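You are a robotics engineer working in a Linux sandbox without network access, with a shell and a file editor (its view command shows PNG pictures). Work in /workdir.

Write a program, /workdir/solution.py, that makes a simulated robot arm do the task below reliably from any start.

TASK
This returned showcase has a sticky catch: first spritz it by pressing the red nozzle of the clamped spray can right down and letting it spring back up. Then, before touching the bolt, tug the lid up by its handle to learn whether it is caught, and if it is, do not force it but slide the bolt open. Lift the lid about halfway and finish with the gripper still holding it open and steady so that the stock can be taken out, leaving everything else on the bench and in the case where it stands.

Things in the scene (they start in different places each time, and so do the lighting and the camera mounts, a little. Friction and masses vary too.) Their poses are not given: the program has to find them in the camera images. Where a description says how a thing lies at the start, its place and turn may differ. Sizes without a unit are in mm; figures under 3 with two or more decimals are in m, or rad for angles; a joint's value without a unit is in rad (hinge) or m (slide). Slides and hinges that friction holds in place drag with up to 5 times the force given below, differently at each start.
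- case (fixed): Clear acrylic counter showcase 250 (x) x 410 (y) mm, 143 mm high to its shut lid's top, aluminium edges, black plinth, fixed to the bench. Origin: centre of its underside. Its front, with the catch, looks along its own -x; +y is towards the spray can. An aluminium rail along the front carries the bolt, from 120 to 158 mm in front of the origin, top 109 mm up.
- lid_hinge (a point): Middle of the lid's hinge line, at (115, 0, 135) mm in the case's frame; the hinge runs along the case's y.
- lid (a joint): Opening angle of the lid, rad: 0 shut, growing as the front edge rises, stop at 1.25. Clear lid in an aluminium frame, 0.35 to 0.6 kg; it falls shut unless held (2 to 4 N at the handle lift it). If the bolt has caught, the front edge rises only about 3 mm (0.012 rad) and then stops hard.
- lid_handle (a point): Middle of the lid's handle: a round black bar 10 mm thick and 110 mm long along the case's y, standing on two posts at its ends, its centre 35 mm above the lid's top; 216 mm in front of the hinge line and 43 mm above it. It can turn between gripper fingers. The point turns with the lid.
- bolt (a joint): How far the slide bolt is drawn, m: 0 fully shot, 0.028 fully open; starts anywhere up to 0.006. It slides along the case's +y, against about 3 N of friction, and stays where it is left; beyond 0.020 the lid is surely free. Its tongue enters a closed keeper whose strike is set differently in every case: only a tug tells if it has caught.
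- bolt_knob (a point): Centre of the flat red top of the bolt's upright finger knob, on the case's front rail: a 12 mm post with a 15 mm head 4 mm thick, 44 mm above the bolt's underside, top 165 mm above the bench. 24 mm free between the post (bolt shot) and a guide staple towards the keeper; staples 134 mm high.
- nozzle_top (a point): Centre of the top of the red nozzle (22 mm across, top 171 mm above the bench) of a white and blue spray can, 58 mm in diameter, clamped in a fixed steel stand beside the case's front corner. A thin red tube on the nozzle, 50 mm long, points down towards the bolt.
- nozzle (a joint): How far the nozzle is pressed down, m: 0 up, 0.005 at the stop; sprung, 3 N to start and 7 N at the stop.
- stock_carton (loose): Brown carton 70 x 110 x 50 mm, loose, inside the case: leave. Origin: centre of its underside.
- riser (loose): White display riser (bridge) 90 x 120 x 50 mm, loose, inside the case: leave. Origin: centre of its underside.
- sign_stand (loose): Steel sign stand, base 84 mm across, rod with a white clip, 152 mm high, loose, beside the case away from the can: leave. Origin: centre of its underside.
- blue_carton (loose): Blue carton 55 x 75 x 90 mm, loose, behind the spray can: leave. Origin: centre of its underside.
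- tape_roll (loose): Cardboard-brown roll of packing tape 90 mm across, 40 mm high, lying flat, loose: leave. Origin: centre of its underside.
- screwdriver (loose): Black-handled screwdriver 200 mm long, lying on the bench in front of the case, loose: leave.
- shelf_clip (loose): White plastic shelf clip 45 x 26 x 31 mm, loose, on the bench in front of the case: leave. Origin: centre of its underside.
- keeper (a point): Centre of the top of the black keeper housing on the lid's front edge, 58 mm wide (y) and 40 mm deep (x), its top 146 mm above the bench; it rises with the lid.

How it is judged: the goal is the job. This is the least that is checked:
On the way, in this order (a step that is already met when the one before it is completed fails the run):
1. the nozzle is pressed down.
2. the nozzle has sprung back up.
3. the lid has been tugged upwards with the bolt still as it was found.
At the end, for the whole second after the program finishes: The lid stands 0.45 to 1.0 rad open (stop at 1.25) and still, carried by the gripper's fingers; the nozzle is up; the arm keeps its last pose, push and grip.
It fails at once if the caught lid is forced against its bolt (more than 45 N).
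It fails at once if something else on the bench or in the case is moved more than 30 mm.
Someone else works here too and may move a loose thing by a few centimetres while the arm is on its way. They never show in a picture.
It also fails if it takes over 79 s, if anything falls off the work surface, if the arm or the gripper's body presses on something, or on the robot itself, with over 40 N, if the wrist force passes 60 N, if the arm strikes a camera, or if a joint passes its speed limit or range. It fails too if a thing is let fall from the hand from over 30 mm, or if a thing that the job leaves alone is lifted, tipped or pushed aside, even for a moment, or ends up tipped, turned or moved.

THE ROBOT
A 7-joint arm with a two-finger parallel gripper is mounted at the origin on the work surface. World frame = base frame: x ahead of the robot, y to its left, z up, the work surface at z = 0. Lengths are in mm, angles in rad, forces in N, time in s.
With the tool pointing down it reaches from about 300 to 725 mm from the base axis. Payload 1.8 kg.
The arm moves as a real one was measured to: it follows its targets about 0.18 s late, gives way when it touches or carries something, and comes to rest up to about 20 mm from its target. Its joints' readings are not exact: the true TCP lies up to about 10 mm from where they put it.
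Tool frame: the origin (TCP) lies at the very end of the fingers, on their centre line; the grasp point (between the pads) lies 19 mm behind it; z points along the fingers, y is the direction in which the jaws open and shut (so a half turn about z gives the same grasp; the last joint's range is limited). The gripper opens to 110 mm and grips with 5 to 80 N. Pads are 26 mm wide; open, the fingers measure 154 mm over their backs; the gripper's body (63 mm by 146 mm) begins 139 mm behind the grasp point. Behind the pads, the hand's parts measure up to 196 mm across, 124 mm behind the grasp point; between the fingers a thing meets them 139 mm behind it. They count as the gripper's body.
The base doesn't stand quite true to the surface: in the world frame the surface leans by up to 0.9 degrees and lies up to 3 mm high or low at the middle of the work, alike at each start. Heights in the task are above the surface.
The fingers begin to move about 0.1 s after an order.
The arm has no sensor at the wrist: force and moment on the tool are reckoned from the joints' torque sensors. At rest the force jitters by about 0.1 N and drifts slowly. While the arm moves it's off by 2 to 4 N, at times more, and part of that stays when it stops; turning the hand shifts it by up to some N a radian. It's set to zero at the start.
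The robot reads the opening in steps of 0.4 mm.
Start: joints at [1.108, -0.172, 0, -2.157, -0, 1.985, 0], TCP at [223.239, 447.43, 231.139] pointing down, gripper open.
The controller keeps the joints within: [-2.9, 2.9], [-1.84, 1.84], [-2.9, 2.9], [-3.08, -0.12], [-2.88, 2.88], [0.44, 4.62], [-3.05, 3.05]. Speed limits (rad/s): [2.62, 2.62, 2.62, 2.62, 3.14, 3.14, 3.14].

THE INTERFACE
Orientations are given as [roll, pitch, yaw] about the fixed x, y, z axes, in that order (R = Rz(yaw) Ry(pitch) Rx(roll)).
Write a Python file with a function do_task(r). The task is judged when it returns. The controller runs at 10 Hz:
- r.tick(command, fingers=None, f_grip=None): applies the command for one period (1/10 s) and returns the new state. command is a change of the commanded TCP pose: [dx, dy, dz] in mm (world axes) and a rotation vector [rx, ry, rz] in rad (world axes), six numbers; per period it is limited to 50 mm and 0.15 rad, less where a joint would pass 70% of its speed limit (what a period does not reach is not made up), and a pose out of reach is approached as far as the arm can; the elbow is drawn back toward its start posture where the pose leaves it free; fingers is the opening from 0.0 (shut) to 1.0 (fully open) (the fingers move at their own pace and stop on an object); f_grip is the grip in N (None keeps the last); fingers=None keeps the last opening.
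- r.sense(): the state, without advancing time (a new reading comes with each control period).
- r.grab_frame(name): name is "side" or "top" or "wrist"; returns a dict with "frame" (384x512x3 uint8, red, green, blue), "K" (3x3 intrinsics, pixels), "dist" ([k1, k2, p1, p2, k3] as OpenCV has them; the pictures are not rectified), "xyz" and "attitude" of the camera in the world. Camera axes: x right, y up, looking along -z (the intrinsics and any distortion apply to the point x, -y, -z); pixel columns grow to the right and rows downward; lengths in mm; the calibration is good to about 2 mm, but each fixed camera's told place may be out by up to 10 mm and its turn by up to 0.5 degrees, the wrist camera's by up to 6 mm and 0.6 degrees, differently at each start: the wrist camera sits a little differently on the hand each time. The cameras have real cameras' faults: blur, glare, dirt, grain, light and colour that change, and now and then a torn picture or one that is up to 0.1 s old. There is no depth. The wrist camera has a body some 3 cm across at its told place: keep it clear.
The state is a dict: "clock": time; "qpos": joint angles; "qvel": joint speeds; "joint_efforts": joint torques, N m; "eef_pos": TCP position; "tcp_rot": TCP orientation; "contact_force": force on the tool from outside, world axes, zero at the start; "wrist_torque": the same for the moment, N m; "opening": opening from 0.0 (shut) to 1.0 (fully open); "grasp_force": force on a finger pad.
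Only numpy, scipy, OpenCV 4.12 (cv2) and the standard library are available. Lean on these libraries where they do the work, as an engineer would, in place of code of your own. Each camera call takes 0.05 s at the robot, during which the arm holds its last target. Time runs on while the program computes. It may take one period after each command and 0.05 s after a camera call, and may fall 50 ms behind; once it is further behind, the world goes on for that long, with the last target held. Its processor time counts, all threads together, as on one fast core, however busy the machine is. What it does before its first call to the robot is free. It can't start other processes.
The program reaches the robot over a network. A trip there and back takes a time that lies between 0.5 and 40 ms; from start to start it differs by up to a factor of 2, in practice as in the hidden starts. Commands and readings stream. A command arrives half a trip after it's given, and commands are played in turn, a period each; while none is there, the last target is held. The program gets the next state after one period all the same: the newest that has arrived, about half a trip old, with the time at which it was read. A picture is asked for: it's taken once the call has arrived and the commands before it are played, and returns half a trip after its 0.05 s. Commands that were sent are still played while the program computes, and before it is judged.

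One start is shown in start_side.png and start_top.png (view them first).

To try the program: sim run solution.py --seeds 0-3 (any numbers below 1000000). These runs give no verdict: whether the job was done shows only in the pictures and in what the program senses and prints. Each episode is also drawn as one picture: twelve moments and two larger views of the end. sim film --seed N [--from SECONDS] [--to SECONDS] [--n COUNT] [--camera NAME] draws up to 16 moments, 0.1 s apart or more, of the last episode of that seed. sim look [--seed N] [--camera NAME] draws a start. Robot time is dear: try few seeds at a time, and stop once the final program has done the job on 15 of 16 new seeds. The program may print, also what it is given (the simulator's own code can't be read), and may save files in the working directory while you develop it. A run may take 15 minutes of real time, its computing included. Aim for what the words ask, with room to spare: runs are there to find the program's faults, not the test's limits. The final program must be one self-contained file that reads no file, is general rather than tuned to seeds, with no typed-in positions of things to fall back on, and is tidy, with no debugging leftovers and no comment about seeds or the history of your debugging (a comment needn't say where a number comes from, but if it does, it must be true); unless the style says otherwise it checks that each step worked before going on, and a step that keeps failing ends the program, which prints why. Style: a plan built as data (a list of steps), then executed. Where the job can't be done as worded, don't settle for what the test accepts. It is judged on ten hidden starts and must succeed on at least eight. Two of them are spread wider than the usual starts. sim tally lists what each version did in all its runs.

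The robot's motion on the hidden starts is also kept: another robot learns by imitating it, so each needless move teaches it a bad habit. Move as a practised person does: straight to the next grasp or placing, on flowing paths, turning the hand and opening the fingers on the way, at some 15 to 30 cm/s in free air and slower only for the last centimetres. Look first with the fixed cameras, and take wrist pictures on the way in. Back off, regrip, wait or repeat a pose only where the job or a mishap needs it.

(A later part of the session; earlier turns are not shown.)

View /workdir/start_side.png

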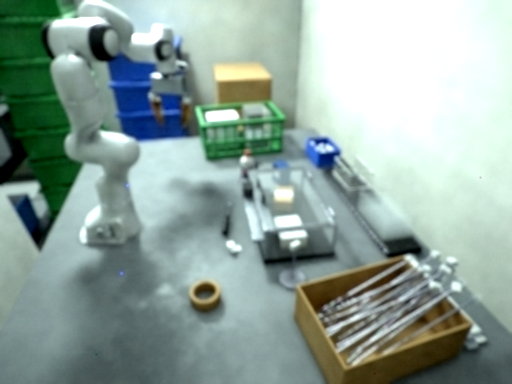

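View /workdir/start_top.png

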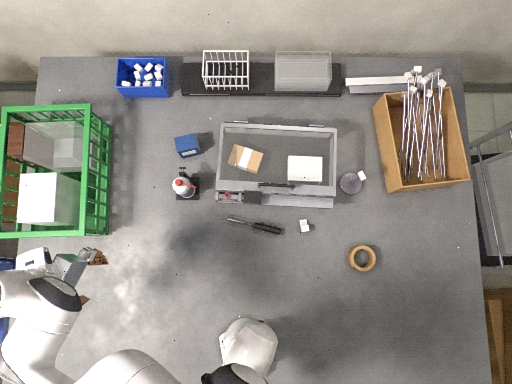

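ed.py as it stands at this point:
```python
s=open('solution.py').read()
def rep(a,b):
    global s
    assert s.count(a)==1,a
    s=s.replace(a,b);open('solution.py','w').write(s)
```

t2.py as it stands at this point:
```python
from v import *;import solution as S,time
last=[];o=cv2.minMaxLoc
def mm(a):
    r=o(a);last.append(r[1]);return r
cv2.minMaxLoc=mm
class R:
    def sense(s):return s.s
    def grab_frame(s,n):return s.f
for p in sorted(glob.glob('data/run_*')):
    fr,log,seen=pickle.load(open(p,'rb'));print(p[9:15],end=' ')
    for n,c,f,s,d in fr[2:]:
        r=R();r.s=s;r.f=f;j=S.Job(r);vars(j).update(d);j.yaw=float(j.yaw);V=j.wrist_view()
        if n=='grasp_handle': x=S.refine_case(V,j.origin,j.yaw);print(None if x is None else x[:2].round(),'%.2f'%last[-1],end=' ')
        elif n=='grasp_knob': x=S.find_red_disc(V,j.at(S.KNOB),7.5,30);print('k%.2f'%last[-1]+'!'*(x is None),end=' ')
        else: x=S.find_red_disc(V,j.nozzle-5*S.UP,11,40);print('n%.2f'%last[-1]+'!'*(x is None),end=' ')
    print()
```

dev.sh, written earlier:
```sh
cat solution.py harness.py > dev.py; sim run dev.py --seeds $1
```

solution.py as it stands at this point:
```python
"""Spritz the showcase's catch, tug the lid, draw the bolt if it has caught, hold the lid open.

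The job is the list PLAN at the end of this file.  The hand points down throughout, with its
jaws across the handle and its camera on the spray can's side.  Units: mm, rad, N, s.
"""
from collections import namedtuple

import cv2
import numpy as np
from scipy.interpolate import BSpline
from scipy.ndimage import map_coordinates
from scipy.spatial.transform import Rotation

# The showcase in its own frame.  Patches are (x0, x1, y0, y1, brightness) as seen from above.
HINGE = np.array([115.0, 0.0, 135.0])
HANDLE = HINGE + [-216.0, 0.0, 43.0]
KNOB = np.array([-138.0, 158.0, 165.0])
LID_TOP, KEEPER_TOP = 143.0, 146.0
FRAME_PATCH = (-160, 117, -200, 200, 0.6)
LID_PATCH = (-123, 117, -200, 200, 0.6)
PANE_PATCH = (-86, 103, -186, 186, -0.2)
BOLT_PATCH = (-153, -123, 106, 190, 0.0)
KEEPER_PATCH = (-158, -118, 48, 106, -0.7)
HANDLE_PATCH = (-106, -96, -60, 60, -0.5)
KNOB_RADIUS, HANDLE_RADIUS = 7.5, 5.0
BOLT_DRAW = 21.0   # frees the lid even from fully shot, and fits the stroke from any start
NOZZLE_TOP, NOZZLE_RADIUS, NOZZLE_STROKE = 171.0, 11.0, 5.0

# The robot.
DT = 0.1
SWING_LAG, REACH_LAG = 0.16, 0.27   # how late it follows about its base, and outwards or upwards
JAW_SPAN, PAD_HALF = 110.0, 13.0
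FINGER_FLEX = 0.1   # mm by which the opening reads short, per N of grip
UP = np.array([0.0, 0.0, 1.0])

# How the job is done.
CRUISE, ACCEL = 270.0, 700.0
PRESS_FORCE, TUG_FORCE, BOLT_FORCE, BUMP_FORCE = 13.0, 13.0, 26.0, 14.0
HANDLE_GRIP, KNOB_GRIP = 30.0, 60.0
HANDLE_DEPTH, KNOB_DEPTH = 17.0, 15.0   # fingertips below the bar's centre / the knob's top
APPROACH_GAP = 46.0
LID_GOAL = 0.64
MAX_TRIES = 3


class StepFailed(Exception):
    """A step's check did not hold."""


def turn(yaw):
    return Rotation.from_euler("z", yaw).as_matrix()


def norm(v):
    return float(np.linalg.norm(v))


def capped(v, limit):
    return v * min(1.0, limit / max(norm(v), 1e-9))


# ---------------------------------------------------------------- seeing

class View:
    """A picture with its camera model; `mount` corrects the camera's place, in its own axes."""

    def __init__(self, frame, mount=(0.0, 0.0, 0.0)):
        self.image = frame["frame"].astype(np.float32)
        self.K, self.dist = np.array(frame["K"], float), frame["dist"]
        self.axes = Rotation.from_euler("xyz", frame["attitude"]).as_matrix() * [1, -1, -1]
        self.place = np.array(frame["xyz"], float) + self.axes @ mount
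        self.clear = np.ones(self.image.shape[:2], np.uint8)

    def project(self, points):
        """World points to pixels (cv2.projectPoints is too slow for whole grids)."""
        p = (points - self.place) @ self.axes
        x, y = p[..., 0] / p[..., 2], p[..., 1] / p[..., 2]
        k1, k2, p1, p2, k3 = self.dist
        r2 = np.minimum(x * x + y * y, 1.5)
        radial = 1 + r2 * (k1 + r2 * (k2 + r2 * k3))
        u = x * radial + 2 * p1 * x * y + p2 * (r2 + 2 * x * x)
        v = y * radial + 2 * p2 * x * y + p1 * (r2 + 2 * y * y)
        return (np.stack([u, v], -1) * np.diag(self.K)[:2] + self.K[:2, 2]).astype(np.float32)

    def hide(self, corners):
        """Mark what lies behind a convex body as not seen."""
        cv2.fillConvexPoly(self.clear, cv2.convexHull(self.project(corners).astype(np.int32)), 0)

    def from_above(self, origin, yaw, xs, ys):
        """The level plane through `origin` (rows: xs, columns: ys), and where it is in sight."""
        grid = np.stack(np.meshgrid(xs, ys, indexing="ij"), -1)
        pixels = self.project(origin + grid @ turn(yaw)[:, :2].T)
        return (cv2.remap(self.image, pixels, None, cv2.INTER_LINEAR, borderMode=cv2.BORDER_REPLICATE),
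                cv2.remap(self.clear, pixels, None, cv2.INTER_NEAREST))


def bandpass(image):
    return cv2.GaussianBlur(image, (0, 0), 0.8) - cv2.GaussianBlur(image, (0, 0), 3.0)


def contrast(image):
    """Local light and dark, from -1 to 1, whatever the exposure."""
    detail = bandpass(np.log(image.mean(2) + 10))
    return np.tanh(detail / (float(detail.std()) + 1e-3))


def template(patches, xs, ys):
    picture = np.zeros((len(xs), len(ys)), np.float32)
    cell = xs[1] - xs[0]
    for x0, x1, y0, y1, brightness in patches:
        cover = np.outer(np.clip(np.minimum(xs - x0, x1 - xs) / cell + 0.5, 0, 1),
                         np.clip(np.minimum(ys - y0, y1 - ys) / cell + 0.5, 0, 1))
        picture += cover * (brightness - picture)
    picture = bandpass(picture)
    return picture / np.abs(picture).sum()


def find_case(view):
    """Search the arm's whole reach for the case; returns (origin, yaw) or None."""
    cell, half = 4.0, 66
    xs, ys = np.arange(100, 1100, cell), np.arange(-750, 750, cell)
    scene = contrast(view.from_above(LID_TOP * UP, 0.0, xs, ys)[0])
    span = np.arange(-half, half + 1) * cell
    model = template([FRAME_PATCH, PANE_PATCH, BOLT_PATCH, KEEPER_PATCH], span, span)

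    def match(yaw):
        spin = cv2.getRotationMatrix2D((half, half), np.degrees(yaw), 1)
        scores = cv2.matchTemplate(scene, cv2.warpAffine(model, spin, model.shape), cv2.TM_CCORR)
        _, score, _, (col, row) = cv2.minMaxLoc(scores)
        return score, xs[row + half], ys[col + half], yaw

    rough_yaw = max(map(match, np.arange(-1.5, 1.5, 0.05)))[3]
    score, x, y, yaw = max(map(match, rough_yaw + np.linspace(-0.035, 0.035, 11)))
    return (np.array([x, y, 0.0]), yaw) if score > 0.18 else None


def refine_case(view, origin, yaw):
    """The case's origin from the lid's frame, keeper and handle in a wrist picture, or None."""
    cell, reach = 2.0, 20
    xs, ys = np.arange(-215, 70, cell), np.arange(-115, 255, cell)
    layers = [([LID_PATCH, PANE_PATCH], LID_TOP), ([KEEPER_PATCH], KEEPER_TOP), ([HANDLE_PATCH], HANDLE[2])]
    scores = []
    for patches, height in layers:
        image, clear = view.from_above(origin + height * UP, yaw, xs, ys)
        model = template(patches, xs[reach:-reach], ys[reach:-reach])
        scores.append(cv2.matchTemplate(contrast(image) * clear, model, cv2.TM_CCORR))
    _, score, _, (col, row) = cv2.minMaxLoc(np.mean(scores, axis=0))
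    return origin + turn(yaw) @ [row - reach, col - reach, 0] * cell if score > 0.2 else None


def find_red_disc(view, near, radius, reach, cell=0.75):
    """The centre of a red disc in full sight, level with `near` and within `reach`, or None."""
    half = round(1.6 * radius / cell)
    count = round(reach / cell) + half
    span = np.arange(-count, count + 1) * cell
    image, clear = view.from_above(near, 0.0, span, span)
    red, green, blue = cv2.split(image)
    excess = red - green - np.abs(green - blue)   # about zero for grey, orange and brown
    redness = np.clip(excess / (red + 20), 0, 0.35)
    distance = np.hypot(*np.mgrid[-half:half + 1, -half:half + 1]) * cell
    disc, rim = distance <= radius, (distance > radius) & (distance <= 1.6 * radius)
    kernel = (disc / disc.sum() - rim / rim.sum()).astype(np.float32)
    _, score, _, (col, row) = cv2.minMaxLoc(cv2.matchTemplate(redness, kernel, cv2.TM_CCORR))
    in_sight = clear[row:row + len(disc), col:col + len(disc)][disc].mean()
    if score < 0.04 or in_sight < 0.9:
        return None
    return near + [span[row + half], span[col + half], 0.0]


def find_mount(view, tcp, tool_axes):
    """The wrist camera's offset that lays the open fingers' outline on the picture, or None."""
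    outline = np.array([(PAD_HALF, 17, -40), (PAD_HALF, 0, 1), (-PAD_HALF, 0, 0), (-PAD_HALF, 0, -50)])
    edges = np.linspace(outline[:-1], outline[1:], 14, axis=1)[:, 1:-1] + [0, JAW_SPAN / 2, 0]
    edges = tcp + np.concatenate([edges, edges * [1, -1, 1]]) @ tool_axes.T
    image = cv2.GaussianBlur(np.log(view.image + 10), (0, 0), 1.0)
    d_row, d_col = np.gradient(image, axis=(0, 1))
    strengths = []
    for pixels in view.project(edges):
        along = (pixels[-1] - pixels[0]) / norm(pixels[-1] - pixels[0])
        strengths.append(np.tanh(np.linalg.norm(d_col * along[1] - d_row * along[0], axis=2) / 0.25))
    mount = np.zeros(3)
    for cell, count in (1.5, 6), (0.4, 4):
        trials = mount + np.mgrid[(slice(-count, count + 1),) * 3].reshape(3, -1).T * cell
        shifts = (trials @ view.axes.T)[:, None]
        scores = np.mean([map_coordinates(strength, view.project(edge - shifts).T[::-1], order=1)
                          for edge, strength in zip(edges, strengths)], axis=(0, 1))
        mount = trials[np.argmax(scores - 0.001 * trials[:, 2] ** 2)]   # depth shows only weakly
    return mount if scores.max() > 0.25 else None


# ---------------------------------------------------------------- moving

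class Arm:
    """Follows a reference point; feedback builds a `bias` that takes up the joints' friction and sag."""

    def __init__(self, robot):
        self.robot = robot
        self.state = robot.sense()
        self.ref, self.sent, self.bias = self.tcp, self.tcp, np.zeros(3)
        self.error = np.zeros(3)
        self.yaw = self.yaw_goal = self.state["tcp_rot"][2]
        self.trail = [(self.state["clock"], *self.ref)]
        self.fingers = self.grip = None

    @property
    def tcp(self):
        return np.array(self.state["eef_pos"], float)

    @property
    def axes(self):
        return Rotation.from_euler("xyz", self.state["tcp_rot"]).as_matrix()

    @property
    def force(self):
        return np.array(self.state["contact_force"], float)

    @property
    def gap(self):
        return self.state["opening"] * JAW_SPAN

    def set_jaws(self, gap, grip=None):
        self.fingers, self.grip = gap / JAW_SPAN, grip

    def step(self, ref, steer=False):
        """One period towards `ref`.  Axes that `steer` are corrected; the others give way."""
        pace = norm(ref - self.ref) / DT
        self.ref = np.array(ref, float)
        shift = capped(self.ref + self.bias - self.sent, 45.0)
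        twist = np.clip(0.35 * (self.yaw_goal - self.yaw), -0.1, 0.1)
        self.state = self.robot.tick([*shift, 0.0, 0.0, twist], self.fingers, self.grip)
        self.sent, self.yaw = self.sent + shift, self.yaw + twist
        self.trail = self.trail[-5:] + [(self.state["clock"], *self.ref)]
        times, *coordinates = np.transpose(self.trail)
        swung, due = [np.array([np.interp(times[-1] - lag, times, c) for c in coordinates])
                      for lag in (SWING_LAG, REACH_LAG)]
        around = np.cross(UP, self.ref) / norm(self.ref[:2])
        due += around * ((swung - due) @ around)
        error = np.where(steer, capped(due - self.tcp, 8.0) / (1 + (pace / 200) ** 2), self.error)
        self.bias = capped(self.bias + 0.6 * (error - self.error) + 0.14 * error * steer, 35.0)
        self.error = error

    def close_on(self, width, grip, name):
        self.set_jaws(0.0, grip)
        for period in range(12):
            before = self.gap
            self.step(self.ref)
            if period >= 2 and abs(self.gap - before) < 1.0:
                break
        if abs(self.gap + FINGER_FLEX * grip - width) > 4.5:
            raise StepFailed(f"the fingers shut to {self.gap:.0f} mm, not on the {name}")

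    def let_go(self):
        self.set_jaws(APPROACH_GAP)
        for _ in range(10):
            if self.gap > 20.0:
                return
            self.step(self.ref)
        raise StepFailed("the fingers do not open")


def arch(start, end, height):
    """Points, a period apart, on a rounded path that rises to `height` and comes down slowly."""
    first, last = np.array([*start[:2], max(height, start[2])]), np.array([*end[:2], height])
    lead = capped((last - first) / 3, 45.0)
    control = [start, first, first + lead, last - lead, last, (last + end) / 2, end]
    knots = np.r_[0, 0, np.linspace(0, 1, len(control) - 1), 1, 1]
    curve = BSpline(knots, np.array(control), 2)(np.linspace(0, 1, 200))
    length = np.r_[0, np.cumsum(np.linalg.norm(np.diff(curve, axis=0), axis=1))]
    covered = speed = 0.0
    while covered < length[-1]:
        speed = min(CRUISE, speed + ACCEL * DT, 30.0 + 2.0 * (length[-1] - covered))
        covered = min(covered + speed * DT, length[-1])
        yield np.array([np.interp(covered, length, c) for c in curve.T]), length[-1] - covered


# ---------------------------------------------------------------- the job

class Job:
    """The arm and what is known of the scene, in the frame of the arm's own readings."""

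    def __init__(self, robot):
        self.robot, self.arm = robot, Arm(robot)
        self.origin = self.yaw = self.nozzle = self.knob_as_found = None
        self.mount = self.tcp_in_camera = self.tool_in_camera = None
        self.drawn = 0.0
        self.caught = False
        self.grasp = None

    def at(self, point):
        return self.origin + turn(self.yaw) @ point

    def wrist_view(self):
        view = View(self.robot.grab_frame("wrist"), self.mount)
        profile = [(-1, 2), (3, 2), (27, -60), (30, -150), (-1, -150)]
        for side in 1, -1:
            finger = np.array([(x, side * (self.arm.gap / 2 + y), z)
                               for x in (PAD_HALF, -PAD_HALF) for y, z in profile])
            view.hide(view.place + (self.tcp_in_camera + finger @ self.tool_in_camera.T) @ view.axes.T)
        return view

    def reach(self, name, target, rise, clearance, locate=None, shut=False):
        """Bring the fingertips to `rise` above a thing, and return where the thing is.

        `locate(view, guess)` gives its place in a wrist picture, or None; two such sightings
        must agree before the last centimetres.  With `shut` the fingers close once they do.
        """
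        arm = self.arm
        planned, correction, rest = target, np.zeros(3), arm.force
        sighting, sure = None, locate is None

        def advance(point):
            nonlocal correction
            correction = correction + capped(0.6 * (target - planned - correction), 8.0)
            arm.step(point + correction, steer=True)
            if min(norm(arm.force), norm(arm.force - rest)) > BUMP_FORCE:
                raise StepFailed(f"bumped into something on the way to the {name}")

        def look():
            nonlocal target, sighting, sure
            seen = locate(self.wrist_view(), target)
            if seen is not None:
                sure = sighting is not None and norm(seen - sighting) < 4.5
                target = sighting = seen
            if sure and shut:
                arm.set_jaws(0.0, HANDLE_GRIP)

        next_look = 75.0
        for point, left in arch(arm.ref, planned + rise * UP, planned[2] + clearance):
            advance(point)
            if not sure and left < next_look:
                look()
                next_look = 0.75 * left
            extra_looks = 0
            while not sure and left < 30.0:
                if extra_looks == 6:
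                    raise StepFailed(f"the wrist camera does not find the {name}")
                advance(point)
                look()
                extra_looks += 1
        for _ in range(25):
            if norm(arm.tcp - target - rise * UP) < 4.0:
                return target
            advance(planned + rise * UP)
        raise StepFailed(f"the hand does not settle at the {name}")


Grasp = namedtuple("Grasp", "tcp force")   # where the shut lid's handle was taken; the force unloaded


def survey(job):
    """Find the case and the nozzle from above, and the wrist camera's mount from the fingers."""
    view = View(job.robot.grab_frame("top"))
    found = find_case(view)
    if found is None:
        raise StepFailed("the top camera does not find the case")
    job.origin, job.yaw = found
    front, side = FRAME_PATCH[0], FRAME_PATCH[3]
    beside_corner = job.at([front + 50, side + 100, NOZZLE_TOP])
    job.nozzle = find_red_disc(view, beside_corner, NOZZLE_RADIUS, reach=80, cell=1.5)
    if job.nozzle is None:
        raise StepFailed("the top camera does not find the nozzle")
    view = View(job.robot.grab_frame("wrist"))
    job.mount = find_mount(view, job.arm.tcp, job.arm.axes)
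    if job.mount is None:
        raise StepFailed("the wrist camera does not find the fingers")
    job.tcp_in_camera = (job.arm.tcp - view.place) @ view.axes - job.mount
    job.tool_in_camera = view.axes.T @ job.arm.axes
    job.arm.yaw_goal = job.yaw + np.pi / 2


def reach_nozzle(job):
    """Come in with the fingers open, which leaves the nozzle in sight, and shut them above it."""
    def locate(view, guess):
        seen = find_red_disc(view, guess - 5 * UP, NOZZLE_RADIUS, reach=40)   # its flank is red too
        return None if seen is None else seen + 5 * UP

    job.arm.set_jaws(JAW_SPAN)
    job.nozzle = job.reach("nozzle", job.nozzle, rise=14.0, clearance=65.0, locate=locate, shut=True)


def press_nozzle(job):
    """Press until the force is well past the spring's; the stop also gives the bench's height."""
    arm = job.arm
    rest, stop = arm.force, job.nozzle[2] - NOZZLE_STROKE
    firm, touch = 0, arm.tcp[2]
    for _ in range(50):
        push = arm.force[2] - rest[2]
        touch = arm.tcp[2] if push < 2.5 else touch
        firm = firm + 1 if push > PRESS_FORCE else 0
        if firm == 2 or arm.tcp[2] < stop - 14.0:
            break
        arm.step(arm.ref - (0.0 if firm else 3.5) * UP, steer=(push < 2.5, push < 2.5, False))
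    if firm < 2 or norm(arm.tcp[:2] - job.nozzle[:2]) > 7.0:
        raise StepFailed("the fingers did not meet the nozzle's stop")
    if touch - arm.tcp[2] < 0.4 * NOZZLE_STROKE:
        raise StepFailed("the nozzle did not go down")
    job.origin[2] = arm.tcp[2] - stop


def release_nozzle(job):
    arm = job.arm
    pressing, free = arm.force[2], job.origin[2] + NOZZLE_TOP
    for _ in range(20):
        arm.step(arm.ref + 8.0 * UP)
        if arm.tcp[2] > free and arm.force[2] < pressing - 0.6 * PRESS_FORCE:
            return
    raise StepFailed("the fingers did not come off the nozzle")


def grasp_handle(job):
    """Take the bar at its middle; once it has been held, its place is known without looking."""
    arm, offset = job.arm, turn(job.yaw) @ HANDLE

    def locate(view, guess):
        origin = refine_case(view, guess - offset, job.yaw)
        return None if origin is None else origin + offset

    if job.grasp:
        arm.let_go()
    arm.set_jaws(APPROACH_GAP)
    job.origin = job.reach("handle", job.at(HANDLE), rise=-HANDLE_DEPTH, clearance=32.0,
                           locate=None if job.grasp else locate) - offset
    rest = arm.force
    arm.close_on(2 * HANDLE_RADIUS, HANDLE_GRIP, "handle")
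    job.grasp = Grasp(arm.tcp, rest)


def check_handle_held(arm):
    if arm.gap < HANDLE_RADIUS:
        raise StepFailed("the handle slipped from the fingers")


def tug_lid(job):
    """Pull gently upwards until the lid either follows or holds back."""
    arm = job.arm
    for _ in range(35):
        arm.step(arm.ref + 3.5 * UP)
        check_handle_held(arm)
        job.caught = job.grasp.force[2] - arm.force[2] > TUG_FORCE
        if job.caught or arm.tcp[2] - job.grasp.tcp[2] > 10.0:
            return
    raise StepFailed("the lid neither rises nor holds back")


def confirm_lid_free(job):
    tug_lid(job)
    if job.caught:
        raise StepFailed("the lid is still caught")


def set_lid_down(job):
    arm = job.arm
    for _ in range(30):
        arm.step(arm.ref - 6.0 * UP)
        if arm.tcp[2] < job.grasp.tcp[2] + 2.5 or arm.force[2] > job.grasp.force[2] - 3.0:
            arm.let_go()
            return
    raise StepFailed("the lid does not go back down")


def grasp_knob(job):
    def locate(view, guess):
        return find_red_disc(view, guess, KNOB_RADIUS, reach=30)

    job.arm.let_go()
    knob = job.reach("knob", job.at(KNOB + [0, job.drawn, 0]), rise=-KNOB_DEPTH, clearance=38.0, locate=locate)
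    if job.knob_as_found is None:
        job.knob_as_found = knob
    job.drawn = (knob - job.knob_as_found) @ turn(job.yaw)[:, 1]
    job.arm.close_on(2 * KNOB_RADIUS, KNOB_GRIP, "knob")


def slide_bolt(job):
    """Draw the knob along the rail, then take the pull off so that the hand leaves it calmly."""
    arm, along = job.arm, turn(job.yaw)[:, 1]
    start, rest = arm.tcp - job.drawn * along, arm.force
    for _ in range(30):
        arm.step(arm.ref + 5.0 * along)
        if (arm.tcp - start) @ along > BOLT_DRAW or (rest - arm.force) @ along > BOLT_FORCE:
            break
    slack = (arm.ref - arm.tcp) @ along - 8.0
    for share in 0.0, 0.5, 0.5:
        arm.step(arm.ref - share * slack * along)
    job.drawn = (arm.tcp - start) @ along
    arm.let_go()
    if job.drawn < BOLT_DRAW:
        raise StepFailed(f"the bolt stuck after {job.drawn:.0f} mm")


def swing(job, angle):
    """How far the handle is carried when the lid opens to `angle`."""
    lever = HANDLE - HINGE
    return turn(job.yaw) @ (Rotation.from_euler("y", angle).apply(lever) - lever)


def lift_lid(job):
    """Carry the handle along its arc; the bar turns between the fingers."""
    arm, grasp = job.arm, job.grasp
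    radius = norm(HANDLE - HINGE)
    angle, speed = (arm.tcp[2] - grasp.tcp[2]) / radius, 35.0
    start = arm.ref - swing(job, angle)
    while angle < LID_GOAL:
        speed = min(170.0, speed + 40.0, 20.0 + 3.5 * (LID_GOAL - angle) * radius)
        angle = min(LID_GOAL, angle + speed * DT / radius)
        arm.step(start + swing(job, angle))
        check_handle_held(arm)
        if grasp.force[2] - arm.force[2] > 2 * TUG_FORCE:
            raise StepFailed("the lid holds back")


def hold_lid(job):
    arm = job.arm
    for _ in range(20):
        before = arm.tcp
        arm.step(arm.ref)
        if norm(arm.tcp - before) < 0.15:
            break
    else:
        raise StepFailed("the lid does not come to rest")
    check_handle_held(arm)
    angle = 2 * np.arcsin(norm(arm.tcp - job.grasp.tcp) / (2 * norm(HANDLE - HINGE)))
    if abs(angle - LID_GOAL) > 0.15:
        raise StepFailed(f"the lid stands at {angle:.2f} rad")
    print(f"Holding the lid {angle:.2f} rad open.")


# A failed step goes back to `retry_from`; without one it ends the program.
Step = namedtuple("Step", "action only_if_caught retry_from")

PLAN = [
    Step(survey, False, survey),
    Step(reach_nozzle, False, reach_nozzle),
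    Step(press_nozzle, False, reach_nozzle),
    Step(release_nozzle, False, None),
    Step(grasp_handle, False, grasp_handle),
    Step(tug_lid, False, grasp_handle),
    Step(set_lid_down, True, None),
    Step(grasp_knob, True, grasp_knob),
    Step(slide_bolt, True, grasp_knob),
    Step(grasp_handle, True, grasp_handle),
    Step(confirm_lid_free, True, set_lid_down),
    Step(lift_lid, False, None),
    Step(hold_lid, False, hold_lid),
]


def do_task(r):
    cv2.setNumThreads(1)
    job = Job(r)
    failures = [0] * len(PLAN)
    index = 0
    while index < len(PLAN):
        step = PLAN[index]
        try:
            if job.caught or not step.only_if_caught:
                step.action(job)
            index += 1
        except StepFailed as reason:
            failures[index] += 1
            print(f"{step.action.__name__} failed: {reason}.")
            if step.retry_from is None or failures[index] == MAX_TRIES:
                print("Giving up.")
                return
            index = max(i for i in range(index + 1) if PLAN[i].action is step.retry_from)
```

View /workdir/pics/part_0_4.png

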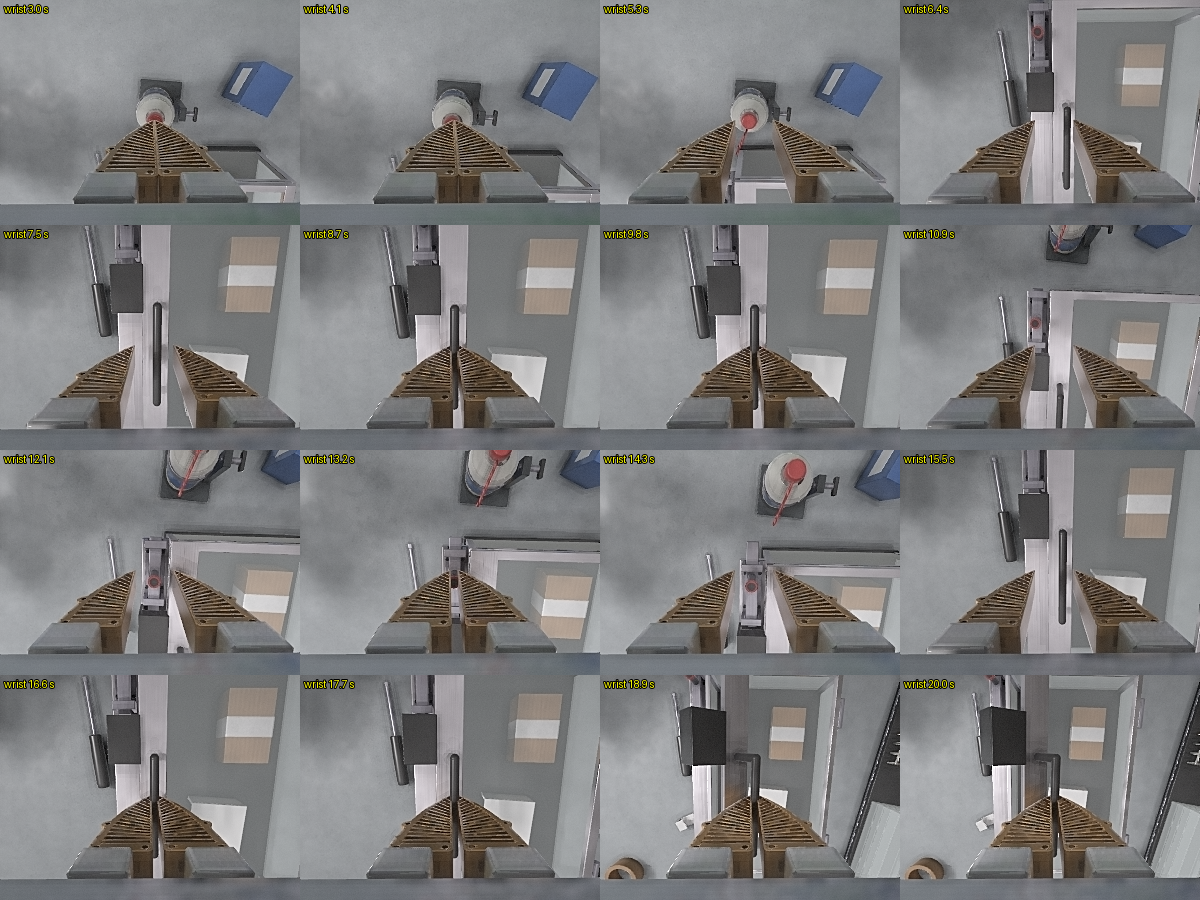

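```bash
cd /workdir; python3 - <<'E'
from ed import rep
rep("if score > 0.18 else None","if score > 0.14 else None")
rep("outline on the picture, or None.\"\"\"","outline on the picture.\n\n    Where the outline does not show, the camera's told place stands.\n    \"\"\"")
rep("> 0.25 else None","> 0.25 else np.zeros(3)")
rep('''    if job.mount is None:
        raise StepFailed("the wrist camera does not find the fingers")
''','')
rep("= 17.0, 15.0 ","= 19.0, 16.0 ")
rep("rise, clearance, locate=None","rise, clearance, within, locate=None")
rep('''        `locate(view, guess)` gives its place in a wrist picture, or None; two such sightings
''','''        The path runs `clearance` above it and ends `within` so much along each of the case's axes.
        `locate(view, guess)` gives its place in a wrist picture, or None; two such sightings
''')
rep("if norm(arm.tcp - target - rise * UP) < 4.0:","if np.all(np.abs((arm.tcp - target - rise * UP) @ turn(self.yaw)) < within):")
rep("clearance=65.0, locate=locate, shut=True","clearance=65.0, within=(5, 6, 14),\n                           locate=locate, shut=True")
rep("clearance=32.0,","clearance=32.0, within=(5, 8, 5),")
rep("clearance=38.0, locate=locate","clearance=38.0,\n                     within=(4, 4, 4), locate=locate")
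rep("arm.gap < HANDLE_RADIUS:","arm.gap < 3.0:")
rep('''        job.caught = job.grasp.force[2] - arm.force[2] > TUG_FORCE
        if job.caught or arm.tcp[2] - job.grasp.tcp[2] > 10.0:
''','''        follows = arm.tcp[2] - job.grasp.tcp[2] > 8.0
        if follows or job.grasp.force[2] - arm.force[2] > TUG_FORCE:
            job.caught = not follows
            print("The lid is caught." if job.caught else "The lid is free.")
''')
rep('''    if job.drawn < BOLT_DRAW:
        raise StepFailed(f"the bolt stuck after {job.drawn:.0f} mm")
''','''    if job.drawn < BOLT_DRAW - 1.0:
        raise StepFailed(f"the bolt stuck after {job.drawn:.0f} mm")
    print(f"Drew the knob {job.drawn:.0f} mm.")
''')
rep('''    job.origin[2] = arm.tcp[2] - stop
''','''    print(f"Pressed the nozzle with {push:.0f} N.")
    job.origin[2] = arm.tcp[2] - stop
''')
rep("    start = arm.ref - swing(job, angle)\n","    lead = arm.ref - arm.tcp   # the tug's pull, of which holding the lid needs only a part\n")
rep("start + swing(job, angle))","grasp.tcp + swing(job, angle) + lead * (1 - 0.6 * angle / LID_GOAL))")
rep('''Grasp = namedtuple("Grasp", "tcp force")   # where the shut lid's handle was taken; the force unloaded''','''# Where the shut lid's handle was taken, and the force reading just before.
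Grasp = namedtuple("Grasp", "tcp force")''')
E
sh dev.sh 100-103 | grep -v -e survey -e reach_nozzle\ tcp -e drawn,; python3 t2.py
```

```text
seed 100: ran (18.94 s, 0.07 s of it while the program computed)
  peaks (forces smoothed over 0.04 s; joint_speed as a share of its limit): {'wrist_N': 16.41, 'joint_speed': 0.45}
  printed:
      2.6 press_nozzle tcp [497.  252.9 186.2] F [-1.2  0.9  0.8] gap 0.4  org [612. -50.   0.] bolt 0.0
    Pressed the nozzle with 16 N.
      4.0 release_nozzle tcp [502.4 257.1 168.1] F [-3.8 -1.5 16.9] gap 0.4 ('nozerr', array([ 2. , -0.5, -2.9])) org [612.  -50.    2.1] bolt 0.0
      4.6 grasp_handle tcp [504.  258.6 175.2] F [-0.   0.3 -0. ] gap 0.4  org [612.  -50.    2.1] bolt 0.0
      7.3 tug_lid tcp [521.7 -59.5 163.6] F [ 2.3  1.1 -0.5] gap 6.7  org [623.4 -44.5   2.1] bolt 0.0
    The lid is caught.
      8.0 set_lid_down tcp [522.6 -59.4 166.6] F [  1.5   0.6 -13.8] gap 6.7  org [623.4 -44.5   2.1] bolt 0.0
      8.7 grasp_knob tcp [521.6 -59.4 162.9] F [1.7 0.9 0.7] gap 32.2  org [623.4 -44.5   2.1] bolt 0.0
     11.1 slide_bolt tcp [465.8  93.1 152.6] F [-1.4  0.9  3.9] gap 8.8  org [623.4 -44.5   2.1] bolt 0.0
    Drew the knob 28 mm.
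     12.6 grasp_handle tcp [462.3 120.9 152.2] F [0.8 0.7 1.1] gap 33.6  org [623.4 -44.5   2.1] bolt 28.3
     15.0 confirm_lid_free tcp [521.8 -58.3 163.4] F [-4.   1.6  5.1] gap 6.7  org [623.4 -44.5   2.1] bolt 28.3
    The lid is free.
     16.0 lift_lid tcp [524.  -57.9 173.5] F [-0.7  1.3 -4. ] gap 6.7  org [623.4 -44.5   2.1] bolt 28.3
     17.2 hold_lid tcp [582.3 -49.8 279.9] F [-0.6  2.4 -3.4] gap 7.0  org [623.4 -44.5   2.1] bolt 28.3
    Holding the lid 0.63 rad open.
    id 316716 mount [ 0.4 -3.8  1.9] yaw 0.12900000000000147
seed 101: ran (19.38 s, 0.07 s of it while the program computed)
  peaks (forces smoothed over 0.04 s; joint_speed as a share of its limit): {'wrist_N': 16.64, 'joint_speed': 0.25}
  printed:
      2.6 press_nozzle tcp [523.2 222.5 192. ] F [-1.7 -0.4  1.4] gap 0.4  org [ 556. -106.    0.] bolt 0.0
    Pressed the nozzle with 16 N.
      4.0 release_nozzle tcp [529.5 225.7 168.6] F [-4.7 -2.2 17.4] gap 0.4 ('nozerr', array([ 1.6, -0.2, -2.4])) org [ 556.  -106.     2.6] bolt 0.0
      4.6 grasp_handle tcp [531.1 227.2 175.5] F [-1.3  0.  -0.4] gap 0.4  org [ 556.  -106.     2.6] bolt 0.0
      7.4 tug_lid tcp [461.7 -89.8 164.5] F [-2.3  0.5 -0.4] gap 6.7  org [ 563.4 -109.7    2.6] bolt 0.0
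    The lid is caught.
      8.4 set_lid_down tcp [462.5 -90.  167.6] F [  1.   -0.4 -13.8] gap 6.7  org [ 563.4 -109.7    2.6] bolt 0.0
      9.2 grasp_knob tcp [462.3 -89.7 164.3] F [-1.2  0.9  0.9] gap 32.2  org [ 563.4 -109.7    2.6] bolt 0.0
     11.5 slide_bolt tcp [459.7  74.3 153.6] F [-1.9  0.1  0.4] gap 8.8  org [ 563.4 -109.7    2.6] bolt 0.0
    Drew the knob 26 mm.
     13.1 grasp_handle tcp [465.5  99.8 153.2] F [-1.4  0.4  0.1] gap 33.6  org [ 563.4 -109.7    2.6] bolt 25.7
     15.5 confirm_lid_free tcp [461.8 -88.6 162.9] F [-2.2  0.6  1.4] gap 6.7  org [ 563.4 -109.7    2.6] bolt 25.7
    The lid is free.
     16.5 lift_lid tcp [464.2 -89.1 173. ] F [-1.7  0.7 -4.8] gap 6.7  org [ 563.4 -109.7    2.6] bolt 25.7
     17.7 hold_lid tcp [ 520.2 -101.   278.3] F [-3.  2. -3.] gap 6.7  org [ 563.4 -109.7    2.6] bolt 25.7
    Holding the lid 0.62 rad open.
    id 302307 mount [-0.7 -3.   3.1] yaw -0.21399999999999886
seed 102: ran (11.72 s, 0.07 s of it while the program computed)
  peaks (forces smoothed over 0.04 s; joint_speed as a share of its limit): {'wrist_N': 17.66, 'joint_speed': 0.24}
  printed:
      3.0 press_nozzle tcp [612.7 130.5 197.7] F [-0.6 -0.6  1.9] gap 1.1  org [ 536. -166.    0.] bolt 0.0
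    Pressed the nozzle with 17 N.
      4.4 release_nozzle tcp [617.3 133.5 169.8] F [-4.  -1.9 18.5] gap 0.4 ('nozerr', array([ 0.2,  0.3, -1.2])) org [ 536.  -166.     3.8] bolt 0.0
      5.0 grasp_handle tcp [618.6 134.  175.6] F [-1.8 -0.5  2.8] gap 0.4  org [ 536.  -166.     3.8] bolt 0.0
      7.8 tug_lid tcp [ 444.5 -124.3  163.9] F [-0.5  0.1  1.3] gap 6.7  org [ 534.1 -176.6    3.8] bolt 0.0
    The lid is free.
      8.8 lift_lid tcp [ 446.4 -125.4  173.2] F [-1.9  1.3 -3.2] gap 6.7  org [ 534.1 -176.6    3.8] bolt 0.0
     10.0 hold_lid tcp [ 495.1 -156.3  280.3] F [-3.1  3.3 -1.5] gap 6.7  org [ 534.1 -176.6    3.8] bolt 0.0
    Holding the lid 0.62 rad open.
    id 300630 mount [ 0.8  3.8 -1.4] yaw -0.5569999999999992
seed 103: ran (18.67 s, 0.05 s of it while the program computed)
  peaks (forces smoothed over 0.04 s; joint_speed as a share of its limit): {'wrist_N': 15.66, 'joint_speed': 0.45}
  printed:
      2.3 press_nozzle tcp [466.2 251.3 194.4] F [-0.5  0.4 -1. ] gap 0.4  org [592.  -6.   0.] bolt 0.0
    Pressed the nozzle with 15 N.
      3.6 release_nozzle tcp [467.4 252.  168.3] F [-3.8 -2.2 14. ] gap 0.4 ('nozerr', array([-0.4, -2. , -2.7])) org [592.   -6.    2.3] bolt 0.0
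      4.2 grasp_handle tcp [469.4 253.5 175.9] F [ 0.4 -0.1 -1. ] gap 0.4  org [592.   -6.    2.3] bolt 0.0
      6.8 tug_lid tcp [501.6 -47.7 163.2] F [ 0.4  0.8 -2.3] gap 6.7  org [602.2 -30.7   2.3] bolt 0.0
    The lid is caught.
      7.8 set_lid_down tcp [502.4 -47.6 166.2] F [  2.5   1.5 -13.8] gap 6.7  org [602.2 -30.7   2.3] bolt 0.0
      8.6 grasp_knob tcp [501.  -47.9 162.9] F [ 0.4  0.  -0.6] gap 32.2  org [602.2 -30.7   2.3] bolt 0.0
     11.0 slide_bolt tcp [440.8 102.  153. ] F [-1.6 -0.1  1.4] gap 8.8  org [602.2 -30.7   2.3] bolt 0.0
    Drew the knob 28 mm.
     12.4 grasp_handle tcp [436.2 129.9 152.6] F [-0.1 -0.3 -0.1] gap 33.6  org [602.2 -30.7   2.3] bolt 28.0
     14.8 confirm_lid_free tcp [501.7 -48.3 164.2] F [-0.6  0.8  0.3] gap 6.7  org [602.2 -30.7   2.3] bolt 28.0
    The lid is free.
     15.8 lift_lid tcp [504.1 -47.9 174.2] F [-0.1  1.5 -4.8] gap 6.7  org [602.2 -30.7   2.3] bolt 28.0
     17.0 hold_lid tcp [561.7 -37.9 280.1] F [-2.4  1.6 -4.5] gap 7.0  org [602.2 -30.7   2.3] bolt 28.0
    Holding the lid 0.62 rad open.
    id 308835 mount [-3.  -2.2  1.8] yaw 0.16400000000000148
4 run
287376 n0.26! n0.29 n0.29 [623. -61.] 0.45 [624. -64.] 0.41 [624. -64.] 0.39 k0.17 k0.19 k0.18 [623. -61.] 0.42 [622. -63.] 0.38 [622. -63.] 0.37 
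289251 n0.28 n0.29 [639. -93.] 0.52 [639. -93.] 0.55 k0.18 k0.19 
294225 n0.14! n0.26 n0.25 [ 539. -111.] 0.42 [ 540. -109.] 0.42 
299413 n0.22 n0.27 [ 592. -124.] 0.46 [ 594. -123.] 0.49 
300630 n0.16! n0.25 n0.26 [ 533. -178.] 0.41 [ 534. -177.] 0.39 
302306 n0.29 n0.30 n0.30 [ 535. -224.] 0.40 [ 535. -227.] 0.43 [ 535. -227.] 0.39 k0.19 k0.20 k0.19 [ 534. -225.] 0.43 [ 536. -227.] 0.40 [ 536. -227.] 0.38 
302307 n0.29 n0.30 [ 561. -109.] 0.43 [ 563. -110.] 0.46 k0.19 k0.16 
308835 n0.25 n0.29 [602. -31.] 0.47 [602. -31.] 0.50 k0.20 k0.17 
309841 n0.13! n0.29 n0.29 [599. -94.] 0.52 [600. -96.] 0.57 [600. -96.] 0.53 k0.19 k0.20 k0.18 [598. -93.] 0.51 [600. -96.] 0.58 [600. -96.] 0.55 
311214 n0.28 n0.28 [ 546. -157.] 0.41 [ 548. -158.] 0.38 
314870 n0.21! n0.29 n0.29 [ 564. -139.] 0.47 [ 563. -141.] 0.42 k0.19 k0.19 
316716 n0.17! n0.20 n0.22 [623. -43.] 0.43 [623. -44.] 0.43 k0.19 k0.20
```

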